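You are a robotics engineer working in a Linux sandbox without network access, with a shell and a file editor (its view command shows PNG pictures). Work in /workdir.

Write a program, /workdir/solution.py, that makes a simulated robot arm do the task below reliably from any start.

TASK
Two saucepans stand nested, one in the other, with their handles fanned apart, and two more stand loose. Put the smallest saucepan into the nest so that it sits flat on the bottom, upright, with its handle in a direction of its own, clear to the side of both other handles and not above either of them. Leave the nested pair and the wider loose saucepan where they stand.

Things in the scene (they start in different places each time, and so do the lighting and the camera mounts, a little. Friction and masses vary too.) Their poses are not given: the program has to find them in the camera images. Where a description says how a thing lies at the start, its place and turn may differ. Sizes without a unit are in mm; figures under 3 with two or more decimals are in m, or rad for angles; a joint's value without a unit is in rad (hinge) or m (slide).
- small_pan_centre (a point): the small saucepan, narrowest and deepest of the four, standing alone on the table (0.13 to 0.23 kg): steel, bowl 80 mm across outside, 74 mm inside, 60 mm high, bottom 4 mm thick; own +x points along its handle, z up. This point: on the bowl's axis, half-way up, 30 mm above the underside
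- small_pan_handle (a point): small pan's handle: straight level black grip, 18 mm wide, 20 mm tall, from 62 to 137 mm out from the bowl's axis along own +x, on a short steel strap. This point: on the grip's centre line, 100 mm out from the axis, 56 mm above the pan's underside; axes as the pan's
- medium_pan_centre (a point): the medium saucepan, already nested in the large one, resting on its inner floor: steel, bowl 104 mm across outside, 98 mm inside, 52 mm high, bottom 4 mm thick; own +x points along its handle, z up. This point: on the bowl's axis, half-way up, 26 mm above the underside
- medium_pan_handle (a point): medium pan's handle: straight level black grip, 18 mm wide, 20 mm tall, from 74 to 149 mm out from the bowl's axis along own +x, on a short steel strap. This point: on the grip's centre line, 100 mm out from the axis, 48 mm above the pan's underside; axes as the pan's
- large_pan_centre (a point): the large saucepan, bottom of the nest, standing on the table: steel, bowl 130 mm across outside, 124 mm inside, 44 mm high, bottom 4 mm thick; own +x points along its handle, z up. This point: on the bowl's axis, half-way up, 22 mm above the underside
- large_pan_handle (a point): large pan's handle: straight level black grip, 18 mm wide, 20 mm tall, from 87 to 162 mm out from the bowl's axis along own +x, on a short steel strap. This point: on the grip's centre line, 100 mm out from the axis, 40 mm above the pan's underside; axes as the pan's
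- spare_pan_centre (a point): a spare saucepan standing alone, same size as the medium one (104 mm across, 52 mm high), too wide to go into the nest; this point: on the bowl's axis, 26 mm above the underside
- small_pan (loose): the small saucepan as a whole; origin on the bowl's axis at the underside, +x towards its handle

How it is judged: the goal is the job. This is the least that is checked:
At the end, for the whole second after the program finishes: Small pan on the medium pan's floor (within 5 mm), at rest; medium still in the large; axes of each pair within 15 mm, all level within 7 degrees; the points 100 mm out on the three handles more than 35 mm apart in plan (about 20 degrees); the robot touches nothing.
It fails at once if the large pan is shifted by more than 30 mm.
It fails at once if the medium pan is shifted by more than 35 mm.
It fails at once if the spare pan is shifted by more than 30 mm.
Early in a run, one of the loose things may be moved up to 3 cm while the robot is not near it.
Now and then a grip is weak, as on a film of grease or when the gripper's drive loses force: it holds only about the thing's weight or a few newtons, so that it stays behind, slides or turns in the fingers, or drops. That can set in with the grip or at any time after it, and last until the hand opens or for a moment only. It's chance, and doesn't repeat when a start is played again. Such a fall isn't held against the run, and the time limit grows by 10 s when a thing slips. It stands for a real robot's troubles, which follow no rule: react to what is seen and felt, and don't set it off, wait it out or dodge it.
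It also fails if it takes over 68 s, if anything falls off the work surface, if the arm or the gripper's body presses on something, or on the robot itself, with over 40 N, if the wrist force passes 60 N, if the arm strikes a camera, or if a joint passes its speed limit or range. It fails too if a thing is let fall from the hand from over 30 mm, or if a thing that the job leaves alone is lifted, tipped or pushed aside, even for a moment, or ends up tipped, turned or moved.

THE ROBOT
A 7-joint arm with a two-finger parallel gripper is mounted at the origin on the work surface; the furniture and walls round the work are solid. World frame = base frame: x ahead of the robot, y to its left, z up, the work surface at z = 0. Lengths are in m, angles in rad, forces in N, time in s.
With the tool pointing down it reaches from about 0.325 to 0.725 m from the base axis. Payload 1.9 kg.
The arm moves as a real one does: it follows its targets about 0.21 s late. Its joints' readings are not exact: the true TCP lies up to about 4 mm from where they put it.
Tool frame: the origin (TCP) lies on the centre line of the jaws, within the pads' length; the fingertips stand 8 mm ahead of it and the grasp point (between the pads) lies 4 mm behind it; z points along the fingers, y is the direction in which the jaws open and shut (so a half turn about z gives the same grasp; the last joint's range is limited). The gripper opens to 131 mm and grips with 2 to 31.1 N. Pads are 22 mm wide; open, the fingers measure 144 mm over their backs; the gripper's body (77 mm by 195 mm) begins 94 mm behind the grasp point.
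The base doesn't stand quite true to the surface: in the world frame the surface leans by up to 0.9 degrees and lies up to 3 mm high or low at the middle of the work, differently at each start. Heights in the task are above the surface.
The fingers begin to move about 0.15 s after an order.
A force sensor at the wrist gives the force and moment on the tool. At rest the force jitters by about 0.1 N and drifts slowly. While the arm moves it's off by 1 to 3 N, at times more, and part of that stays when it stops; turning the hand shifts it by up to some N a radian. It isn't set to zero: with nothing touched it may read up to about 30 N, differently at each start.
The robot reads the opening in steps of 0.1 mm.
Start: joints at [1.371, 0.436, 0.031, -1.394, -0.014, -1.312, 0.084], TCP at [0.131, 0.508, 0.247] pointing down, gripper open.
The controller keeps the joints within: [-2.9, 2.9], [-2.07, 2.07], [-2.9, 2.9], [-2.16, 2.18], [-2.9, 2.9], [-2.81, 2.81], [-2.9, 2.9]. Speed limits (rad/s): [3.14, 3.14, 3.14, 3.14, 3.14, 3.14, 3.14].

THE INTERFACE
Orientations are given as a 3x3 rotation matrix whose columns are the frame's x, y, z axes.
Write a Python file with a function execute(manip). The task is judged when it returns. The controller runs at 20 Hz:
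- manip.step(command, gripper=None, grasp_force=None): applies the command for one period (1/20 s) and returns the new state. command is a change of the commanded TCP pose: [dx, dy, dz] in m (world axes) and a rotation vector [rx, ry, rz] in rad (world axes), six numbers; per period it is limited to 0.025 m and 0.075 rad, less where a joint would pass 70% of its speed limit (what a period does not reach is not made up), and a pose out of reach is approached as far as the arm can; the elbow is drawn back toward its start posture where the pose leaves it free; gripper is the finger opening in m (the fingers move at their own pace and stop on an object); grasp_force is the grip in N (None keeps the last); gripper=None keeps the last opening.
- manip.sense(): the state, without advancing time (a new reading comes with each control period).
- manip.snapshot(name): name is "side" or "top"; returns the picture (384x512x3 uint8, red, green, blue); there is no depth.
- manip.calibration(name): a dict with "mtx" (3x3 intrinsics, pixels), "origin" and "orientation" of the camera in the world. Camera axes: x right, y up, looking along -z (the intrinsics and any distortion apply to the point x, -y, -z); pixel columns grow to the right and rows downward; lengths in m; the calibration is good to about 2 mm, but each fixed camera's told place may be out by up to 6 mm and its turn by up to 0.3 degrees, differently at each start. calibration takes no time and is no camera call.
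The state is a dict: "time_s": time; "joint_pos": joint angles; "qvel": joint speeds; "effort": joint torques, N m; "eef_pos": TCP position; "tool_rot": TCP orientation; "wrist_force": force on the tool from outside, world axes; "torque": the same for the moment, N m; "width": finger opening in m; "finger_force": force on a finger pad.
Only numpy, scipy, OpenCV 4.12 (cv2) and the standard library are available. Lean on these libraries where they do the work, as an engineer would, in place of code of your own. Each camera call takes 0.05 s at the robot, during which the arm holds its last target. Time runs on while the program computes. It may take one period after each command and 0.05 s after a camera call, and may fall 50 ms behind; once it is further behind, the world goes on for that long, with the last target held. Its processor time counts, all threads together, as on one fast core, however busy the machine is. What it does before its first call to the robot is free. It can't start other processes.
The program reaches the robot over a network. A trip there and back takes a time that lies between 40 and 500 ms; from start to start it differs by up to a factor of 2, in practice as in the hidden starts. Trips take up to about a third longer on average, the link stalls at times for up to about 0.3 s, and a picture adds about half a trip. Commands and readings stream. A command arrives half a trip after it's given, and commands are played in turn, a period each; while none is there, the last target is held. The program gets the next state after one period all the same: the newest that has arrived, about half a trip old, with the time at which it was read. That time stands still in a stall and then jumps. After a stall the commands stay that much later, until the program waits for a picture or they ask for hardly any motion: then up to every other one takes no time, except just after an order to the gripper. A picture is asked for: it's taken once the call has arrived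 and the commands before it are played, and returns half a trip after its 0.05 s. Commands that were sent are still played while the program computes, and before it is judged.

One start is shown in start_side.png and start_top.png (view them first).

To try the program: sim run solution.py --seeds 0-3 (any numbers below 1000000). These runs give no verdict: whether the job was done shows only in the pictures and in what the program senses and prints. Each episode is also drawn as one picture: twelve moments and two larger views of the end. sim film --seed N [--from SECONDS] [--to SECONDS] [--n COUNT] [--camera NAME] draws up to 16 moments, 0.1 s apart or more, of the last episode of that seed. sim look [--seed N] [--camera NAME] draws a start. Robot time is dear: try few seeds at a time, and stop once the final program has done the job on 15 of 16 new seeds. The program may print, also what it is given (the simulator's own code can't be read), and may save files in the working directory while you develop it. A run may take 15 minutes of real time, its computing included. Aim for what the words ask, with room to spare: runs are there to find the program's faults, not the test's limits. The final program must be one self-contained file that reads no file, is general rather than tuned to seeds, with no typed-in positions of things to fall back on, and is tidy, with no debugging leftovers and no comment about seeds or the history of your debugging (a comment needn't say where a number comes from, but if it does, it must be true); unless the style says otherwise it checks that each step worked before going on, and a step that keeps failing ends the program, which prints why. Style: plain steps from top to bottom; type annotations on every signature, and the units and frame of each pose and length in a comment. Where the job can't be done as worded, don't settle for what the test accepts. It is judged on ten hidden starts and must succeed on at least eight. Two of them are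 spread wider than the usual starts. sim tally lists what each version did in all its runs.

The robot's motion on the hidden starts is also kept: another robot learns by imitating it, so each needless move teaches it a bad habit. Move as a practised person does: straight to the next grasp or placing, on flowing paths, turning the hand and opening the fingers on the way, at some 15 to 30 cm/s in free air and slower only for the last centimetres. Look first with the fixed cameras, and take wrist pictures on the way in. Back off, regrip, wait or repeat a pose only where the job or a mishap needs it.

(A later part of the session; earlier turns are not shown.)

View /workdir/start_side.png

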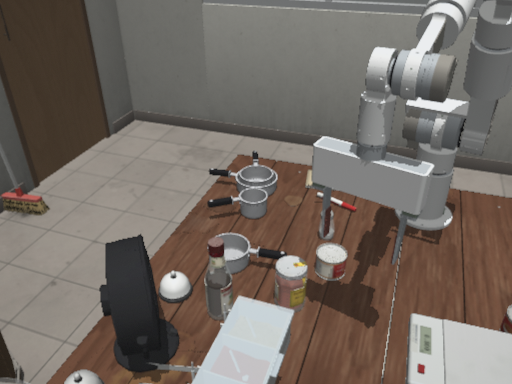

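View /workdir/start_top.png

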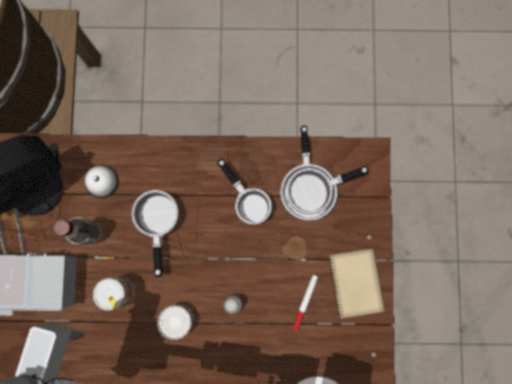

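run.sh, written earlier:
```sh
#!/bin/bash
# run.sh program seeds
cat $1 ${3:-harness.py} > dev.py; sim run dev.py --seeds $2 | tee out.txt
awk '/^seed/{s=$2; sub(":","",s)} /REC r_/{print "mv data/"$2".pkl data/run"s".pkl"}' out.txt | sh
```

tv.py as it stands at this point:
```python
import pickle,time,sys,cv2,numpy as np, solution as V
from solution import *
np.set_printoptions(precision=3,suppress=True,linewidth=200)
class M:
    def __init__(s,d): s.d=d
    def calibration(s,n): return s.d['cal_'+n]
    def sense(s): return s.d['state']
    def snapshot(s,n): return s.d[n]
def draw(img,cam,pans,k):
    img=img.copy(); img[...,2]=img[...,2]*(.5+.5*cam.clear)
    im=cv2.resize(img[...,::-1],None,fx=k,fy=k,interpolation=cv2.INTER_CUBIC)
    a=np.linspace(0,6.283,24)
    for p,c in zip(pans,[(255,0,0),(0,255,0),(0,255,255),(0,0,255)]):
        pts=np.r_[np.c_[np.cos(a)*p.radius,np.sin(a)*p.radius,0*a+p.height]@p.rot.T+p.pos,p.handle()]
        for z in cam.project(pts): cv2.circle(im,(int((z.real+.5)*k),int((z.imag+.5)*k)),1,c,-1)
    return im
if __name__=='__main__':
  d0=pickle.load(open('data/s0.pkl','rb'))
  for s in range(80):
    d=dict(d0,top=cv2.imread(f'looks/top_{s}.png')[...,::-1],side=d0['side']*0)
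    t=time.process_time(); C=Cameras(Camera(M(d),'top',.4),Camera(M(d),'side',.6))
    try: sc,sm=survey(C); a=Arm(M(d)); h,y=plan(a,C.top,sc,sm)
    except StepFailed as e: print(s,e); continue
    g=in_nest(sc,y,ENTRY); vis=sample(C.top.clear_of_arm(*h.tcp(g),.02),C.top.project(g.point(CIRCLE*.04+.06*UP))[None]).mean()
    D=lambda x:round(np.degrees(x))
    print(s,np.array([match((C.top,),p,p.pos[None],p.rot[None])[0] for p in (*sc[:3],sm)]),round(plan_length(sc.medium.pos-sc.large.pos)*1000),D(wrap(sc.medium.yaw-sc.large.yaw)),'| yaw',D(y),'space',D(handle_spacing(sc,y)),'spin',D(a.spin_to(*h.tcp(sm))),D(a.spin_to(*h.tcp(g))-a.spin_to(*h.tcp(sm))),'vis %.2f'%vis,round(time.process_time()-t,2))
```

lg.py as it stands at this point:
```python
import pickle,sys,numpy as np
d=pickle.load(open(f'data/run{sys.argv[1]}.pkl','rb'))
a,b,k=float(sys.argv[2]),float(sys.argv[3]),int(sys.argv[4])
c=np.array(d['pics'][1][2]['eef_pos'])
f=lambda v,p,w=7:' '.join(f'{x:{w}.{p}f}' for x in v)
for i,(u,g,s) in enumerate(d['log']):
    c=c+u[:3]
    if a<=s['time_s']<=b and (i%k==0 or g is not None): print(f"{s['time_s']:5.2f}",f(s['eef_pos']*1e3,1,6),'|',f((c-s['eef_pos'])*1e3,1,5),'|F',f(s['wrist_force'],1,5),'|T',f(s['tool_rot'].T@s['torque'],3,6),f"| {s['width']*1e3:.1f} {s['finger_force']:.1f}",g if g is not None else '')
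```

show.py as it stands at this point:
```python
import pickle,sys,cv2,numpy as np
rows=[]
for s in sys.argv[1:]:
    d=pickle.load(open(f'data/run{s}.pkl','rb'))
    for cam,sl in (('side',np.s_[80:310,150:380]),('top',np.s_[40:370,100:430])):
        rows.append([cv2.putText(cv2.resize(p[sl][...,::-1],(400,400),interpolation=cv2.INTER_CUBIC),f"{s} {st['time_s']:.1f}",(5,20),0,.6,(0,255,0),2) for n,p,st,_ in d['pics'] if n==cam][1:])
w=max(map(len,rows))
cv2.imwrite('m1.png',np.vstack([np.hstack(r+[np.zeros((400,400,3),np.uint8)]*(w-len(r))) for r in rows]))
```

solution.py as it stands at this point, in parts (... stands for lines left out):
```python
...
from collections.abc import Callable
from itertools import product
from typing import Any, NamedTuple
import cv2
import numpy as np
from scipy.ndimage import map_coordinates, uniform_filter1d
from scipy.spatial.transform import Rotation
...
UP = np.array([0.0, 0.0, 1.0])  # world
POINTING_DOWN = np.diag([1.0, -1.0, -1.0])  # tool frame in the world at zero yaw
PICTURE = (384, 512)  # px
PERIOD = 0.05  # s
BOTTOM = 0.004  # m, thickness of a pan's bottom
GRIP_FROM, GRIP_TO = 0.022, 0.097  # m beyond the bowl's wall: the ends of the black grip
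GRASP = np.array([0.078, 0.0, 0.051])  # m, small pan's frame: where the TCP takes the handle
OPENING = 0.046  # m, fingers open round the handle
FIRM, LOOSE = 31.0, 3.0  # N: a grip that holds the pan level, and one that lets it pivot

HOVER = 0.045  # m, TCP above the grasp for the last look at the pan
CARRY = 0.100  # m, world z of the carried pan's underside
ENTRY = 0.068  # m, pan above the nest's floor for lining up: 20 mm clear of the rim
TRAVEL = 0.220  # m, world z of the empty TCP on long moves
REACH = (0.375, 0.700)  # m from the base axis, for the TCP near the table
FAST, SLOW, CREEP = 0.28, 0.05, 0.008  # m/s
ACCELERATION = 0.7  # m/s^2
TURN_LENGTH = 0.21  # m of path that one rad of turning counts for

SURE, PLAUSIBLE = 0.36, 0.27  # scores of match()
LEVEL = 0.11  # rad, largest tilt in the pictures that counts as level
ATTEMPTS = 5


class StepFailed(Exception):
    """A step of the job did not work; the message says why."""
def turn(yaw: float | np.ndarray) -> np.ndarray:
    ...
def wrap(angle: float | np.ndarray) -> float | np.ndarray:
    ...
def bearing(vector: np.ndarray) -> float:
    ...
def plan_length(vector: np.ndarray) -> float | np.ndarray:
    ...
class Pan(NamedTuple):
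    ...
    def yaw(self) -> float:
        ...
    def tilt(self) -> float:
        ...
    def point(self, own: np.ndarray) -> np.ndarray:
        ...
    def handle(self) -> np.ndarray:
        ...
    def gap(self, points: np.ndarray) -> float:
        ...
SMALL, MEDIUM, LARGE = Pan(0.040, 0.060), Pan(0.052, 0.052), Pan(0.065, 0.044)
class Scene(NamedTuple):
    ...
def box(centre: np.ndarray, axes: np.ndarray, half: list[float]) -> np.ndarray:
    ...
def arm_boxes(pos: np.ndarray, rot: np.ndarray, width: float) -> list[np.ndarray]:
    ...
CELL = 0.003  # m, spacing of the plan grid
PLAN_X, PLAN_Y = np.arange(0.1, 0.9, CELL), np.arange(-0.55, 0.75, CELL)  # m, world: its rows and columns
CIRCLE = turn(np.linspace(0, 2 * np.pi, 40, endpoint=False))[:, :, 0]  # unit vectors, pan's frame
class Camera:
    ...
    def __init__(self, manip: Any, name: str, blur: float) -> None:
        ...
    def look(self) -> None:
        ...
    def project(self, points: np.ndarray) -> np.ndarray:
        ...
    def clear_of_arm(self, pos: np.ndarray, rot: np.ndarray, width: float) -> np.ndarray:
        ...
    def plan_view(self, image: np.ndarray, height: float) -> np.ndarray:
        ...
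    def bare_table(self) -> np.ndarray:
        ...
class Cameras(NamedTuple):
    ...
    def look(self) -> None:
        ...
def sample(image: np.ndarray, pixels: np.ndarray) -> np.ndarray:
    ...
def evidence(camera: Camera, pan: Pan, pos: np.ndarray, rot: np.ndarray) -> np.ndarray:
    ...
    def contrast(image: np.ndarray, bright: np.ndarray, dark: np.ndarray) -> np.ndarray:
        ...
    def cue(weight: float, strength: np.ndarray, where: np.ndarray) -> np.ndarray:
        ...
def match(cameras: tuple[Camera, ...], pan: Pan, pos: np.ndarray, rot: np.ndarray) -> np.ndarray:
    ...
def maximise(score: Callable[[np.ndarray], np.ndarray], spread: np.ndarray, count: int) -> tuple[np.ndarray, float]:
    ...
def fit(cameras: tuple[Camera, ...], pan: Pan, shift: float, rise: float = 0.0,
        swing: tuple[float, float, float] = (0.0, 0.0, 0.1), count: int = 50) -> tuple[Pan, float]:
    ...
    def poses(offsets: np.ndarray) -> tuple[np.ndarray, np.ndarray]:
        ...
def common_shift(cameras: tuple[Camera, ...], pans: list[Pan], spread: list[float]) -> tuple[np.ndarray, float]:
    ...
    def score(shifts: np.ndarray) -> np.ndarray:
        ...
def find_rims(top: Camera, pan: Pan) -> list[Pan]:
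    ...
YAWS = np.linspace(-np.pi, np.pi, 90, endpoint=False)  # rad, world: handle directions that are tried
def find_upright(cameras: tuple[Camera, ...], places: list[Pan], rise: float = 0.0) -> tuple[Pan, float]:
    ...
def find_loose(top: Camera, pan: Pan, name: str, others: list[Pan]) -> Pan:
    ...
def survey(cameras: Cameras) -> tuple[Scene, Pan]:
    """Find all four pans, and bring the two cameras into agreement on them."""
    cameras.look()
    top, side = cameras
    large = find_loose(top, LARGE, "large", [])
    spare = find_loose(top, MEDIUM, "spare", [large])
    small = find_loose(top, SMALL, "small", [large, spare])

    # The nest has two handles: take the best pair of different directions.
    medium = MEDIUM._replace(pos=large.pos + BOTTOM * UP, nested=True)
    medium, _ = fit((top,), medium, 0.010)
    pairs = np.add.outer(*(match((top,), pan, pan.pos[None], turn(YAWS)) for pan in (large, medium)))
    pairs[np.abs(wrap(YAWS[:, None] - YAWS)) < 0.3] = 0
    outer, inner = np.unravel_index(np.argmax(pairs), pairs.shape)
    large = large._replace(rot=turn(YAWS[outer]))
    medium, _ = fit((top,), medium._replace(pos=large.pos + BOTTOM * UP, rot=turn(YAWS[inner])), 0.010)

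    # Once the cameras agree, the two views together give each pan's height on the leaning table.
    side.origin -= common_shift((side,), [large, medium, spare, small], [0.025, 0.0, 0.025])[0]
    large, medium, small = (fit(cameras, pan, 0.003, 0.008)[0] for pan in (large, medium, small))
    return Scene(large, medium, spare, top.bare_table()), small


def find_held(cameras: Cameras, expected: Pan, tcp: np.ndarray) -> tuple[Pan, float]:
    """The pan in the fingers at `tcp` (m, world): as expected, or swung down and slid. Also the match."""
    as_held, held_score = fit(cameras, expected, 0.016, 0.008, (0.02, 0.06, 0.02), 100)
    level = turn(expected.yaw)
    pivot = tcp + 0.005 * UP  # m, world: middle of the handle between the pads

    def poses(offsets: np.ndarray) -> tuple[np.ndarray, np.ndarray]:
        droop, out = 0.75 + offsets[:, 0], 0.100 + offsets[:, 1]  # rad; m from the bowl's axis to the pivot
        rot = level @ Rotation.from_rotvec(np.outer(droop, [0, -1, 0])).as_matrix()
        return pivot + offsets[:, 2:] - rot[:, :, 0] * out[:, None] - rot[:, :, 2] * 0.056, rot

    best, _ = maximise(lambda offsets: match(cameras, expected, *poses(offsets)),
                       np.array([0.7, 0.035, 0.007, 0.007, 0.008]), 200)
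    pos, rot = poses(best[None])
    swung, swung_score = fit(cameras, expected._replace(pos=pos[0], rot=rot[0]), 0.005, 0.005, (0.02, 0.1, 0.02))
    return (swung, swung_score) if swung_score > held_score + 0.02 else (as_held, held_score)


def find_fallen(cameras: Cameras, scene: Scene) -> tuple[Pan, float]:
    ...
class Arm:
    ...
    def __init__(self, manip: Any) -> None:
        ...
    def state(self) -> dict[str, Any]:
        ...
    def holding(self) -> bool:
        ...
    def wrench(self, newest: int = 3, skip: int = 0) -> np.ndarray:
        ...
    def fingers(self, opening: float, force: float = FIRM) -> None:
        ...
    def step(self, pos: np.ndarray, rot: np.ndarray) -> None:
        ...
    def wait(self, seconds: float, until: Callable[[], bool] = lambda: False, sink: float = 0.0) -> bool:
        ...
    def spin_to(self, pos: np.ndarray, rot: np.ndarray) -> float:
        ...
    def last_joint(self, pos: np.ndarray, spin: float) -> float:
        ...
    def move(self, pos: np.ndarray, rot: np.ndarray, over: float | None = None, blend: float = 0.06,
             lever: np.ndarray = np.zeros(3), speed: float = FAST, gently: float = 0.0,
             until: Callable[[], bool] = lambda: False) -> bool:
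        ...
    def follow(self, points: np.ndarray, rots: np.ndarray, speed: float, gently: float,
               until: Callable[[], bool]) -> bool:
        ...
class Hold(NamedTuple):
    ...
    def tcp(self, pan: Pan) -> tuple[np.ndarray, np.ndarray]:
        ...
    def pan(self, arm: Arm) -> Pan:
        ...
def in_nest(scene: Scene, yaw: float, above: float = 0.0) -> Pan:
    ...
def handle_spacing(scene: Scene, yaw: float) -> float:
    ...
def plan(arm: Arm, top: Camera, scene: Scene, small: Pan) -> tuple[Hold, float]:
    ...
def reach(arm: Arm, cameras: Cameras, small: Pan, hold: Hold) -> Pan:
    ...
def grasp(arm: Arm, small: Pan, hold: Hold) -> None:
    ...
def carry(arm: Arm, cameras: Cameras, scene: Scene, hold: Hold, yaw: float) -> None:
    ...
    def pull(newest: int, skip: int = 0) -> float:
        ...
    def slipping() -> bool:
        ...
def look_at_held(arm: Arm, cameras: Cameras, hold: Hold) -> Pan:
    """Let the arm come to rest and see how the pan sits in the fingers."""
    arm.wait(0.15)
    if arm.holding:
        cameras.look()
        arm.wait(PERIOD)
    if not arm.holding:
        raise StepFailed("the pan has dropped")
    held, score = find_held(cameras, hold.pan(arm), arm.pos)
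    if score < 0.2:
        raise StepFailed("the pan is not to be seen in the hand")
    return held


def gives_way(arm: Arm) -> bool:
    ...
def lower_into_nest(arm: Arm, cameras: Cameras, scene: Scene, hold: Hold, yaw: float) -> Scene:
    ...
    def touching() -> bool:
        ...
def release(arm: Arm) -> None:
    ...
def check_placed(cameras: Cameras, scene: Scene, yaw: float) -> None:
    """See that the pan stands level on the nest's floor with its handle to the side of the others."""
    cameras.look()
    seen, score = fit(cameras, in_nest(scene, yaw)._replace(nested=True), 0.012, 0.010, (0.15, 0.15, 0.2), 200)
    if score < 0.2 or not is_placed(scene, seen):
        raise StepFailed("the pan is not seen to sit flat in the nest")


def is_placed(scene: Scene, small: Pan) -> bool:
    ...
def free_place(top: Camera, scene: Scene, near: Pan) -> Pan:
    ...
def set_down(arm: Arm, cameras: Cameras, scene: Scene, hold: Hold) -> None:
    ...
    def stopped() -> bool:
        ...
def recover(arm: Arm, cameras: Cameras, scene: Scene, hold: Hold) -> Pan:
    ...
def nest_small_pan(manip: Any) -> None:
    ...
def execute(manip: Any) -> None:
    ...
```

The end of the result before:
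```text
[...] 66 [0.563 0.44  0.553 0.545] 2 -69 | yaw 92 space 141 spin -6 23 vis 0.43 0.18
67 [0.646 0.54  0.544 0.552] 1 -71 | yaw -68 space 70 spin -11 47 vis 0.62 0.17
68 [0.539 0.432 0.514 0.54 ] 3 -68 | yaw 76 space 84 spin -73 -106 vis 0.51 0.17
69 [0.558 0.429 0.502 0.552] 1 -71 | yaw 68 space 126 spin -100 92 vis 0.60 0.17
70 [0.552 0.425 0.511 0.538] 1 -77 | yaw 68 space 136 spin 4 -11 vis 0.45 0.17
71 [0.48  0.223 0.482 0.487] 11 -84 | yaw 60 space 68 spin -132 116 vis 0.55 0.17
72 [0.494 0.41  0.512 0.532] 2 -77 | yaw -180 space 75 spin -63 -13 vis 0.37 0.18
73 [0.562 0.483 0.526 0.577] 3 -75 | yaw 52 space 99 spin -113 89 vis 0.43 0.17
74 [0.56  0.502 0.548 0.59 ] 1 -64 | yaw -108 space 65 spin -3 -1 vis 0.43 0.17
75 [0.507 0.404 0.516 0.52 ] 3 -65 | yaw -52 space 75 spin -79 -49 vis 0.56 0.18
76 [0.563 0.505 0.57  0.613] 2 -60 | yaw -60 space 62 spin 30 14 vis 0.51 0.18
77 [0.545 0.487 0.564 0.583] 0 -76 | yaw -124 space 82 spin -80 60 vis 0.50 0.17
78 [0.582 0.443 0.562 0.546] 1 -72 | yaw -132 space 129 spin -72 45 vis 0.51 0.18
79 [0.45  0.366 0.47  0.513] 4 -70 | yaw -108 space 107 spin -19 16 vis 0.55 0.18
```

```bash
cd /workdir; python3 - <<'E'
s=open('solution.py').read()
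a=s.index("    # The nest has two handles"); b=s.index("def find_held(")
s=s[:a]+'''    # Once the cameras agree, the two views together give each pan's height on the leaning table.
    side.origin -= common_shift((side,), [large, spare, small], [0.025, 0.0, 0.025])[0]
    large, small = (fit(cameras, pan, 0.003, 0.008)[0] for pan in (large, small))

    # Find the nest's second handle, and see which handle belongs to which pan.
    medium = MEDIUM._replace(pos=large.pos + BOTTOM * UP, nested=True)
    others = turn(YAWS[np.abs(wrap(YAWS - large.yaw)) > 0.35])
    second = others[np.argmax(match(cameras, medium, medium.pos[None], others))]
    pairs = [(fit(cameras, large._replace(rot=outer), 0.002, 0.002, count=30), fit(cameras, medium._replace(rot=inner), 0.010, 0.002))
             for outer, inner in ((large.rot, second), (second, large.rot))]
    (large, _), (medium, score) = max(pairs, key=lambda pair: pair[0][1] + pair[1][1])
    if score < FAINT:
        raise StepFailed("the medium pan is not to be seen in the large one")
    return Scene(large, medium, spare, top.bare_table()), small


'''+s[b:]
s=s.replace("SURE, PLAUSIBLE = 0.36, 0.27","SURE, PLAUSIBLE, FAINT = 0.36, 0.27, 0.2").replace("score < 0.2:","score < FAINT:").replace("score < 0.2 or","score < FAINT or").replace("(0.375, 0.700)","(0.375, 0.715)")
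open('solution.py','w').write(s)
E
OPENBLAS_NUM_THREADS=1 python3 - <<'E' | awk '{print}' | tr '\n' ';'
import sys; sys.path.insert(0,'/workdir')
from tv import *
V.FAINT=0
d0=pickle.load(open('data/s0.pkl','rb'))
for s in range(80):
    d=dict(d0,top=cv2.imread(f'looks/top_{s}.png')[...,::-1],side=d0['side']*0)
    C=Cameras(Camera(M(d),'top',.4),Camera(M(d),'side',.6)); sc,sm=survey(C)
    print(s,round(plan_length(sc.medium.pos-sc.large.pos)*1000),round(np.degrees(wrap(sc.medium.yaw-sc.large.yaw))))
E
echo; ./run.sh solution.py 0-3
```

```text
0 3 -65;1 2 -71;2 1 -75;3 2 -74;4 1 -74;5 2 -77;6 3 -72;7 2 -70;8 1 -70;9 3 -62;10 2 -63;11 3 -76;12 2 -76;13 3 -61;14 1 -65;15 3 -77;16 2 -63;17 2 -67;18 2 -68;19 1 -68;20 2 -61;21 3 -76;22 3 -63;23 2 -74;24 0 -77;25 4 -64;26 1 -75;27 3 -73;28 3 -61;29 3 -70;30 2 -76;31 3 -74;32 3 -66;33 1 -68;34 1 -62;35 4 -62;36 2 -62;37 1 -77;38 4 -68;39 1 -74;40 2 -72;41 3 -68;42 4 -64;43 2 -73;44 3 -71;45 2 -68;46 3 -64;47 3 -63;48 2 -69;49 3 -61;50 2 -68;51 2 -64;52 2 -77;53 2 -64;54 3 -75;55 1 -63;56 2 -71;57 2 -66;58 3 -75;59 3 -61;60 3 -61;61 3 -60;62 3 -62;63 3 -73;64 3 -67;65 3 -78;66 2 -70;67 1 -71;68 3 -68;69 1 -71;70 1 -77;71 3 -75;72 1 -77;73 3 -75;74 1 -65;75 3 -59;76 2 -60;77 0 -62;78 1 -72;79 4 -70;
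seed 0: stopped at 26.47 s: the force at the wrist passed 60 N (26.47 s, 0.96 s of it while the program computed)
  peaks (forces smoothed over 0.04 s; joint_speed as a share of its limit): {'wrist_N': 60.53, 'joint_speed': 0.64}
  printed:
      0.9 common_shift: [-5.1  0.  -6.6] 0.331
      1.0 survey: L Pan([501.1 -69.3  -2.3] yaw -65 tilt 0.0) M Pan([503.7 -69.7   0.9] yaw -131 tilt 0.0) Pan([477.1 336.1   1.7] yaw 104 tilt 0.0)
      1.0 plan: hold+1 1.745
      3.4 fit: Pan([477.1 335.6   1.7] yaw 104 tilt 0.0) 0.465
      3.4 reach: Pan([477.1 336.1   1.7] yaw 104 tilt 0.0)
      4.7 grasp: None
      7.3 carry: None
      8.5 find_held: Pan([505.4 -68.6  69.7] yaw 99 tilt 2.5) 0.351
      8.6 common_shift: [-0.5 -0.9  0. ] 0.006
     10.4 lower_into_nest: L Pan([501.1 -69.3  -2.3] yaw -65 tilt 0.0) M Pan([503.7 -69.7   0.9] yaw -131 tilt 0.0)
     12.5 fit: Pan([505.6 -61.5  10. ] yaw 108 tilt 10.2) 0.414
    Mishap: the pan is not seen to sit flat in the nest.
     14.0 find_fallen: Pan([495.2 -87.9   8.4] yaw -65 tilt 23.1) 0.445
     14.0 recover: Pan([495.2 -87.9   8.4] yaw -65 tilt 23.1)
     14.0 plan: hold-1 1.745
     16.3 fit: Pan([488.6 -71.6   8.4] yaw -65 tilt 23.1) 0.200
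     16.8 fit: Pan([498.5 -91.8   8.4] yaw -65 tilt 23.1) 0.301
     16.8 fit: Pan([496.8 -90.2   8.4] yaw -63 tilt 23.1) 0.305
     16.8 reach: Pan([498.5 -91.8   8.4] yaw -65 tilt 23.1)
     18.1 grasp: None
     22.5 find_held: Pan([500.1 -55.2  16.9] yaw 115 tilt 40.9) 0.238
    Mishap: the pan has swung down in the fingers.
     23.6 find_held: Pan([501.6 -56.3  15.8] yaw 114 tilt 41.1) 0.240
     23.6 free_place: Pan([490.  59.   0.] yaw 115 tilt 0.0)
    REC r_3344940
seed 1: ran (15.32 s, 0.32 s of it while the program computed)
  peaks (forces smoothed over 0.04 s; joint_speed as a share of its limit): {'wrist_N': 10.58, 'joint_speed': 0.25}
  printed:
      0.8 common_shift: [-1.1  0.   6.3] 0.263
      0.8 survey: L Pan([470.4 -92.4   0.5] yaw 10 tilt 0.0) M Pan([469.2 -92.9   4.6] yaw -61 tilt 0.0) Pan([491.2 118.9  -0.1] yaw -138 tilt 0.0)
      0.8 plan: hold-1 -2.443
      4.0 fit: Pan([513.7 109.2  -0.1] yaw -138 tilt 0.0) 0.605
      4.3 fit: Pan([514.1 108.9  -0.1] yaw -138 tilt 0.0) 0.632
      4.4 fit: Pan([514.  108.9  -0.1] yaw -139 tilt 0.0) 0.633
      4.4 reach: Pan([514.1 108.9  -0.1] yaw -138 tilt 0.0)
      5.9 grasp: None
      8.3 find_held: Pan([483.9  -2.4  99.2] yaw -138 tilt 1.2) 0.400
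      9.0 carry: None
     10.0 find_held: Pan([466.1 -90.1  73.9] yaw -141 tilt 1.5) 0.364
     10.2 common_shift: [ 0.2  0.1 -0. ] 0.001
     12.0 lower_into_nest: L Pan([470.4 -92.4   0.5] yaw 10 tilt 0.0) M Pan([469.2 -92.9   4.6] yaw -61 tilt 0.0)
     13.9 fit: Pan([469.6 -93.8   7.3] yaw -144 tilt 1.1) 0.497
     13.9 check_placed: None
    Done: the small pan sits in the nest.
    REC r_3508646
seed 2: ran (15.85 s, 0.33 s of it while the program computed)
  peaks (forces smoothed over 0.04 s; joint_speed as a share of its limit): {'wrist_N': 13.23, 'joint_speed': 0.27}
  printed:
      0.8 common_shift: [ 3.1  0.  -7.9] 0.310
      0.9 survey: L Pan([511.5 -82.9  -3.7] yaw 20 tilt 0.0) M Pan([511.1 -81.9  -0.2] yaw -55 tilt 0.0) Pan([483.2 415.9   1.9] yaw -156 tilt 0.0)
      0.9 plan: hold-1 -2.304
      3.2 fit: Pan([497.2 425.9   1.9] yaw -156 tilt 0.0) 0.425
      3.6 fit: Pan([498.1 425.6   1.9] yaw -156 tilt 0.0) 0.479
      3.7 fit: Pan([498.2 425.5   1.9] yaw -156 tilt 0.0) 0.479
      3.7 reach: Pan([498.1 425.6   1.9] yaw -156 tilt 0.0)
      5.0 grasp: None
      7.7 find_held: Pan([497.1 263.6 106.2] yaw -148 tilt 1.6) 0.515
      9.5 carry: None
     10.6 find_held: Pan([509.9 -87.3  70.8] yaw -132 tilt 1.3) 0.395
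     10.6 common_shift: [0.  0.3 0. ] 0.001
     12.6 lower_into_nest: L Pan([511.5 -82.9  -3.7] yaw 20 tilt 0.0) M Pan([511.1 -81.9  -0.2] yaw -55 tilt 0.0)
     14.4 fit: Pan([509.1 -83.    4.3] yaw -138 tilt 3.1) 0.504
     14.4 check_placed: None
    Done: the small pan sits in the nest.
    REC r_3165117
seed 3: ran (15.46 s, 0.33 s of it while the program computed)
  peaks (forces smoothed over 0.04 s; joint_speed as a share of its limit): {'wrist_N': 11.8, 'joint_speed': 0.39}
  printed:
      0.8 common_shift: [1.9 0.  0.4] 0.040
      0.8 survey: L Pan([515.3 -48.1   0.5] yaw 121 tilt 0.0) M Pan([516.6 -49.8   5. ] yaw 47 tilt 0.0) Pan([548.6 432.4  -0.7] yaw 162 tilt 0.0)
      0.8 plan: hold-1 -2.304
      3.3 fit: Pan([569.4 423.8  -0.7] yaw 162 tilt 0.0) 0.510
      3.7 fit: Pan([570.1 424.   -0.7] yaw 162 tilt 0.0) 0.490
      3.7 fit: Pan([569.7 423.6  -0.7] yaw 159 tilt 0.0) 0.527
      3.7 reach: Pan([569.7 423.6  -0.7] yaw 159 tilt 0.0)
      5.1 grasp: None
      8.3 carry: None
      9.3 find_held: Pan([512.4 -59.7  81.6] yaw -132 tilt 1.1) 0.326
      9.3 common_shift: [0.1 0.3 0. ] 0.001
     12.1 lower_into_nest: L Pan([515.3 -48.1   0.5] yaw 121 tilt 0.0) M Pan([516.6 -49.8   5. ] yaw 47 tilt 0.0)
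     14.1 fit: Pan([517.4 -55.2  10.5] yaw -143 tilt 4.3) 0.432
     14.1 check_placed: None
    Done: the small pan sits in the nest.
    REC r_3148090
seed 0 drawn, picture: /workdir/pics/film_16_0.png
seed 1 drawn, picture: /workdir/pics/film_16_1.png
seed 2 drawn, picture: /workdir/pics/film_16_2.png
seed 3 drawn, picture: /workdir/pics/film_16_3.png
4 run
```

```bash
cd /workdir; cat > lg.py <<'E'
import pickle,sys,numpy as np
d=pickle.load(open(f'data/run{sys.argv[1]}.pkl','rb'))
a,b,k=float(sys.argv[2]),float(sys.argv[3]),int(sys.argv[4])
c=np.array(d['pics'][1][2]['eef_pos'])
z=np.median([np.r_[s['wrist_force'],s['torque']] for _,_,s in d['log'] if s['fn']=='grasp'][:12],0)
f=lambda v,p,w=7:' '.join(f'{x:{w}.{p}f}' for x in v)
for i,(u,g,s) in enumerate(d['log']):
    c=c+u[:3]
    if a<=s['time_s']<=b and (i%k==0 or g is not None): print(f"{s['time_s']:5.2f}",s['fn'][:4],f(s['eef_pos']*1e3,1,5),f"c{c[2]*1e3:.0f} y{np.degrees(np.arctan2(s['tool_rot'][1,0],s['tool_rot'][0,0])):.0f}",'F',f(s['wrist_force']-z[:3],1,4),'T',f(1e3*s['tool_rot'].T@(s['torque']-z[3:]),0,4),f"| {s['width']*1e3:.1f} {s['finger_force']:.1f}",g if g is not None else '')
E
python3 lg.py 0 9.9 11.8 1; echo; python3 lg.py 3 10.6 13.4 2; echo;  python3 lg.py 1 6.2 7.5 1; echo;  python3 lg.py 2 5.6 6.9 1
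cat > zoom.py <<'E'
from tv import *
ims=[]
for s in sys.argv[2:]:
    r=pickle.load(open(f'data/run{s}.pkl','rb')); d={'cal_'+k:v for k,v in r['cal'].items()}
    for n,p,st,_ in r['pics']:
        if st['fn'][:3] in sys.argv[1]:
            c=Camera(M(d),n,.4); d[n]=p; d['state']=st; c.look()
            z=c.project(st['eef_pos']*[1,1,0]+.06*UP); im=cv2.resize(cv2.getRectSubPix(p,(120,120),(float(z.real//1+.5),float(z.imag//1+.5)))[...,::-1],(420,420),interpolation=2)
            m=cv2.resize(cv2.getRectSubPix(c.clear,(120,120),(float(z.real//1+.5),float(z.imag//1+.5))),(420,420))
            im[np.abs(m-.5)<.1]=(255,128,0)
            ims.append(cv2.putText(im,f"{s} {st['time_s']:.1f} {st['fn']}",(5,20),0,.6,(0,255,0),2))
ims+=[ims[0]*0]*(-len(ims)%4)
cv2.imwrite('m1.png',np.vstack([np.hstack(ims[i:i+4]) for i in range(0,len(ims),4)]))
E
python3 zoom.py low,che 0 3 2
```

View /workdir/m1.png

```text
 9.93 lowe 488.6   8.1  70.0 c56 y100 F -0.3  0.1 -2.0 T    3  125    5 | 18.1 30.1 
 9.97 lowe 488.6   8.1  67.2 c56 y100 F -0.4  0.1 -1.9 T   -6  126   -2 | 18.1 30.1 
10.03 lowe 488.4   8.1  64.2 c55 y100 F -0.0  0.5 -2.7 T  -19  136   -3 | 18.1 30.1 
10.07 lowe 488.2   8.1  62.2 c55 y100 F  0.2  0.1 -2.2 T   -2  138   10 | 18.1 30.1 
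10.12 lowe 488.2   8.1  60.5 c54 y100 F  0.5  0.0 -2.1 T   17  146   -1 | 18.1 30.1 
10.18 lowe 488.5   8.1  59.1 c54 y100 F  0.2  0.1 -1.7 T    8  125   10 | 18.1 30.1 
10.22 lowe 488.6   8.1  58.6 c54 y100 F -0.2  0.1 -1.1 T    7   84   -4 | 18.1 30.1 
10.28 lowe 488.8   8.1  58.1 c53 y100 F -0.0 -0.3 -0.6 T   21   23    5 | 18.1 30.1 
10.32 lowe 488.9   8.1  57.8 c53 y100 F -0.4  0.3  2.1 T  161   47   32 | 18.1 30.1 
10.38 lowe 489.1   8.1  57.7 c52 y100 F -0.5  0.4  3.2 T  175   76   22 | 18.1 30.1 
10.40 lowe 489.2   8.0  57.6 c58 y100 F -0.7  0.6  4.0 T  226   63   37 | 18.1 30.1 
10.41  489.3   8.0  57.6 c58 y100 F -0.8  0.6  4.3 T  230   67   38 | 18.1 30.1 0.046
10.46  489.4   8.1  57.4 c58 y100 F -0.8  0.9  5.9 T  301   52   35 | 18.1 30.1 
10.53  489.6   8.1  57.1 c58 y100 F -1.2  1.1  7.8 T  376   33   60 | 18.1 30.1 
10.57  489.7   8.1  56.9 c58 y100 F -1.4  1.2  9.0 T  428   30   89 | 18.1 30.2 
10.68  490.4   7.3  56.7 c58 y100 F -1.1  0.9 11.1 T  395  -88   68 | 17.8 31.0 
10.71  490.4   7.3  56.6 c58 y100 F -1.6  1.0 11.7 T  413 -109   52 | 17.8 31.0 
10.76  490.4   7.4  56.5 c58 y100 F -1.9  0.9 12.0 T  480 -143   67 | 17.8 31.0 
10.82  490.4   7.2  56.6 c58 y100 F -1.0  0.4  9.4 T  263 -204   38 | 17.8 31.0 
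10.87  490.3   7.1  56.8 c58 y100 F  0.1 -0.2  5.5 T   33 -245   -2 | 17.8 31.0 
10.92  489.2   7.4  56.4 c58 y100 F  0.3 -0.2  0.0 T    4   22   -7 | 21.3 0.0 
10.97  488.2   8.0  55.9 c58 y100 F -0.0  0.3 -0.4 T   32    7   -0 | 29.6 0.0 
11.02  488.5   8.1  56.5 c59 y100 F  0.5 -0.1  0.0 T  -27    6   -6 | 38.9 0.0 
11.08  488.2   8.0  56.9 c61 y100 F  0.1 -0.3 -0.2 T    7   -3   -6 | 44.3 0.0 
11.13  488.1   7.9  57.0 c65 y100 F  0.1 -0.4 -0.1 T   -4  -18    9 | 45.4 0.0 
11.18  488.1   8.0  57.2 c70 y100 F  0.1 -0.1 -0.2 T  -17    5   10 | 45.8 0.0 
11.23  488.1   8.1  57.4 c76 y100 F  0.1  0.1 -0.1 T   14  -15   -5 | 45.9 0.0 
11.28  488.1   8.1  57.5 c84 y100 F  0.0 -0.2 -0.2 T    2   -2   12 | 45.9 0.0 
11.33  488.1   8.1  57.6 c91 y100 F -0.1 -0.2 -0.2 T    1    4   -4 | 46.0 0.0 
11.36  488.2   8.1  57.6 c96 y100 F -0.1 -0.1 -0.2 T    5    3   -2 | 46.0 0.0 
11.41  488.2   8.1  57.9 c100 y100 F  0.2 -0.3 -0.3 T   -6  -11    0 | 46.0 0.0 
11.48  488.0   8.1  59.2 c102 y100 F  0.0 -0.0 -0.7 T  -20   -8  -11 | 46.0 0.0 
11.53  487.9   8.1  61.2 c103 y100 F  0.0 -0.2 -0.2 T   -5    4   -6 | 46.0 0.0 

10.62 lowe 469.0 -97.5  82.5 c61 y48 F  0.1 -0.4 -1.9 T   -9  -80   27 | 18.0 30.6 
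10.72 lowe 468.8 -97.4  75.2 c60 y48 F  0.6  0.1 -2.1 T    1  -88   14 | 18.0 30.6 
10.82 lowe 468.6 -97.3  68.7 c59 y48 F -0.1  0.5 -1.7 T   -1  -75   31 | 18.0 30.6 
10.92 lowe 468.4 -97.3  64.7 c58 y48 F -0.0 -0.1 -1.8 T   -1  -89   14 | 18.0 30.6 
11.02 lowe 468.8 -97.4  62.7 c58 y48 F  0.4  0.0 -1.7 T  -16  -76   38 | 18.0 30.6 
11.08 lowe 468.9 -97.4  61.9 c57 y48 F  0.4  0.3 -1.9 T  -14  -71   26 | 18.0 30.6 
11.25 lowe 468.9 -97.4  60.1 c56 y48 F -0.0  0.2 -1.6 T   -4  -71   27 | 18.0 30.6 
11.32 lowe 468.8 -97.4  59.5 c55 y48 F -0.1 -0.0 -1.9 T    4  -85   33 | 18.0 30.6 
11.41 lowe 468.8 -97.4  58.7 c54 y48 F  0.2  0.2 -1.7 T  -19  -76   21 | 18.0 30.6 
11.51 lowe 468.8 -97.4  58.0 c54 y48 F  0.1  0.2 -1.8 T    1  -78   18 | 18.0 30.6 
11.64 lowe 468.7 -97.4  56.9 c53 y48 F  0.2  0.1 -1.7 T    2  -88   19 | 18.0 30.6 
11.72 lowe 468.7 -97.4  56.2 c52 y48 F  0.1  0.1 -1.4 T    0  -99   30 | 18.0 30.6 
11.84 lowe 469.0 -97.5  55.5 c51 y48 F -0.1  0.2 -0.8 T   -6  -35   22 | 18.0 30.6 
11.92 lowe 469.1 -97.6  55.1 c50 y48 F  0.0  0.2  0.5 T    7  -13   -3 | 18.0 30.6 
12.02 lowe 469.3 -97.8  54.7 c50 y48 F -0.6  0.2  3.0 T   58   19    0 | 18.0 30.6 
12.12  470.3 -97.6  54.5 c55 y48 F -0.4  0.6  6.7 T   42  127   31 | 17.8 31.0 0.046
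12.23  470.3 -97.8  54.4 c55 y48 F -1.8  0.5 10.4 T  337  190  -36 | 17.8 31.0 
12.34  470.4 -98.2  54.0 c55 y48 F -2.0  0.3 11.8 T  396  151  -47 | 17.8 31.0 
12.40  470.3 -98.5  53.6 c55 y48 F -1.9 -0.0 12.0 T  392  100  -39 | 17.8 31.0 
12.51  470.3 -98.4  53.7 c55 y48 F -0.4 -0.1  6.4 T  -24  109   12 | 17.8 31.0 
12.62  467.9 -97.0  52.8 c55 y48 F -0.2  0.0 -0.7 T   64   10   34 | 29.6 0.0 
12.74  468.1 -97.3  53.8 c58 y48 F -0.0  0.0 -0.0 T   -0   -6   27 | 44.3 0.0 
12.84  468.2 -97.3  54.2 c67 y48 F  0.0  0.2  0.0 T    1   19   10 | 45.8 0.0 
12.93  468.4 -97.3  54.5 c81 y48 F  0.3  0.3 -0.2 T  -15   16   23 | 45.9 0.0 
13.05  468.5 -97.3  54.8 c93 y48 F  0.2  0.2 -0.3 T  -10  -11   29 | 46.0 0.0 
13.12  468.3 -97.3  55.6 c99 y48 F -0.1  0.1 -0.4 T    8    7   32 | 46.0 0.0 

 6.21 carr 457.9  56.0  51.3 c66 y42 F -0.2 -0.5  3.1 T   -3  -12   24 | 18.0 30.5 
 6.26 carr 457.9  56.0  51.3 c69 y42 F -0.2 -0.3  2.3 T  -22  -21    7 | 18.0 30.5 
 6.33 carr 457.8  56.3  51.6 c71 y42 F  0.5 -0.0 -0.8 T  -48   49   28 | 18.0 30.5 
 6.38 carr 456.8  56.6  52.3 c74 y42 F -0.2  0.3 -1.7 T    2  -59   10 | 18.0 30.5 
 6.41 carr 456.0  56.6  53.1 c76 y42 F -0.2  0.3 -1.8 T   37 -156   -5 | 18.0 30.5 
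 6.46 carr 455.7  56.4  54.7 c80 y42 F -0.0  0.1 -2.2 T    6 -115    0 | 18.0 30.5 
 6.53 carr 456.1  56.1  57.7 c85 y42 F  0.3 -0.3 -1.8 T   10 -122   -1 | 18.0 30.5 
 6.57 carr 456.5  56.1  59.8 c92 y42 F  0.1  0.3 -1.9 T  -11 -116   -7 | 18.0 30.5 
 6.62 carr 456.8  56.2  62.2 c101 y42 F  0.1  0.2 -2.0 T   -9 -112  -23 | 18.0 30.5 
 6.67 carr 457.0  56.2  64.7 c112 y42 F -0.1 -0.1 -1.4 T   14 -121   -2 | 18.0 30.5 
 6.72 carr 457.2  56.2  67.2 c124 y42 F -0.2 -0.5 -1.7 T   15 -115   -2 | 18.0 30.5 
 6.77 carr 457.3  56.2  69.7 c137 y42 F  0.1 -0.2 -1.6 T    9 -112   -0 | 18.0 30.5 
 6.81 carr 457.3  56.2  71.8 c147 y42 F  0.3  0.4 -2.3 T    8 -117  -13 | 18.0 30.5 
 6.86 carr 457.2  56.2  74.6 c151 y42 F  0.3  0.5 -2.2 T   19 -130   -3 | 18.0 30.5 
 6.90 carr 457.1  56.2  77.5 c151 y42 F  0.1 -0.0 -2.5 T    8 -126   -5 | 18.0 30.5 
 6.95 carr 457.0  56.1  82.1 c151 y42 F -0.6  0.3 -2.2 T    7 -121   -4 | 18.0 30.5 
 6.99 carr 457.0  56.1  86.9 c151 y42 F  0.1  0.0 -2.5 T    4 -134   -4 | 18.0 30.5 
 7.04 carr 457.2  56.1  94.0 c151 y42 F  0.4  0.3 -2.5 T  -10 -120    2 | 18.0 30.5 
 7.12 carr 457.3  56.0 109.0 c151 y42 F -0.2  0.7 -1.6 T   -8 -125   -5 | 18.0 30.5 
 7.17 carr 457.3  55.6 119.4 c151 y42 F -0.4  1.5 -2.0 T   84  -28   -2 | 18.0 30.5 
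 7.22 carr 457.2  52.3 129.6 c151 y42 F  0.2  1.2 -1.8 T  134   25  -24 | 18.0 30.4 
 7.28 carr 456.3  44.8 137.7 c151 y42 F  0.8  0.5 -1.1 T   54   16  -15 | 18.0 30.5 
 7.32 carr 454.6  36.3 142.5 c151 y42 F -0.3 -0.1 -0.9 T   61  -88    4 | 18.0 30.5 
 7.32 carr 454.6  36.3 142.5 c151 y42 F -0.3 -0.1 -0.9 T   61  -88    4 | 18.0 30.5 

 5.63 carr 428.2 392.8  53.9 c82 y24 F  0.1  0.6 -1.3 T   62   50   -4 | 18.0 30.7 
 5.65 carr 427.9 392.4  54.1 c87 y24 F -0.0  0.5 -2.0 T   21  -25    2 | 18.0 30.7 
 5.70 carr 427.3 391.3  55.3 c94 y24 F -0.1 -0.2 -1.9 T  -26 -133  -10 | 18.0 30.7 
 5.75 carr 427.3 391.3  57.4 c103 y24 F  0.0 -0.2 -2.1 T   19  -77   12 | 18.0 30.7 
 5.80 carr 427.5 391.6  60.0 c113 y24 F -0.0  0.1 -1.9 T   22  -78   12 | 18.0 30.7 
 5.89 carr 428.0 392.4  65.1 c126 y24 F  0.1 -0.1 -1.7 T   15  -70  -12 | 18.0 30.7 
 5.93 carr 428.1 392.5  67.3 c139 y24 F -0.4 -0.3 -2.1 T   16  -75   -4 | 18.0 30.7 
 5.99 carr 428.1 392.6  70.3 c148 y24 F -0.1  0.2 -1.9 T   -3  -70   -7 | 18.0 30.7 
 6.04 carr 428.2 392.7  72.8 c151 y24 F -0.1  0.5 -1.9 T   14  -76    8 | 18.0 30.7 
 6.09 carr 428.1 392.7  75.5 c151 y24 F -0.4  0.2 -2.1 T    2  -79   -7 | 18.0 30.7 
 6.14 carr 427.9 392.6  78.7 c151 y24 F -0.3  0.1 -2.3 T    8  -89    5 | 18.0 30.7 
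 6.17 carr 427.8 392.6  81.4 c151 y24 F -0.0  0.4 -2.2 T   22  -60   -1 | 18.0 30.7 
 6.22 carr 427.8 392.6  86.6 c151 y24 F -0.2  0.2 -2.4 T    4  -86   -1 | 18.0 30.7 
 6.28 carr 427.9 392.7  94.5 c151 y24 F -0.2 -0.1 -2.6 T   24  -87   -0 | 18.0 30.7 
 6.33 carr 428.0 392.8 101.4 c151 y24 F -0.1  0.5 -2.5 T   13  -75    6 | 18.0 30.7 
 6.38 carr 428.0 392.7 110.9 c151 y24 F -0.2  1.1 -2.4 T   42  -45    6 | 18.0 30.7 
 6.42 carr 428.0 391.4 121.1 c151 y25 F -0.1  0.8 -2.0 T  111  -38  -14 | 18.0 30.7 
 6.47 carr 428.4 387.5 131.1 c151 y25 F -0.2  1.7 -0.9 T  124  -72  -14 | 18.0 30.7 
 6.54 carr 430.2 377.6 141.5 c151 y25 F  0.9  1.1 -0.8 T  113   -3    2 | 18.0 30.7 
 6.58 carr 431.0 368.5 145.5 c151 y26 F  0.7  0.6 -1.5 T   53   -5  -28 | 18.0 30.7 
 6.63 carr 431.4 356.0 148.3 c151 y26 F -0.8 -0.3 -1.7 T   12  -98   -4 | 18.0 30.7 
 6.69 carr 432.3 341.1 150.3 c151 y27 F  0.0  0.4 -2.5 T   26  -69   -3 | 18.0 30.7 
 6.74 carr 433.1 328.0 151.6 c151 y27 F  0.9  0.5 -1.9 T   16  -81  -13 | 18.0 30.7
```

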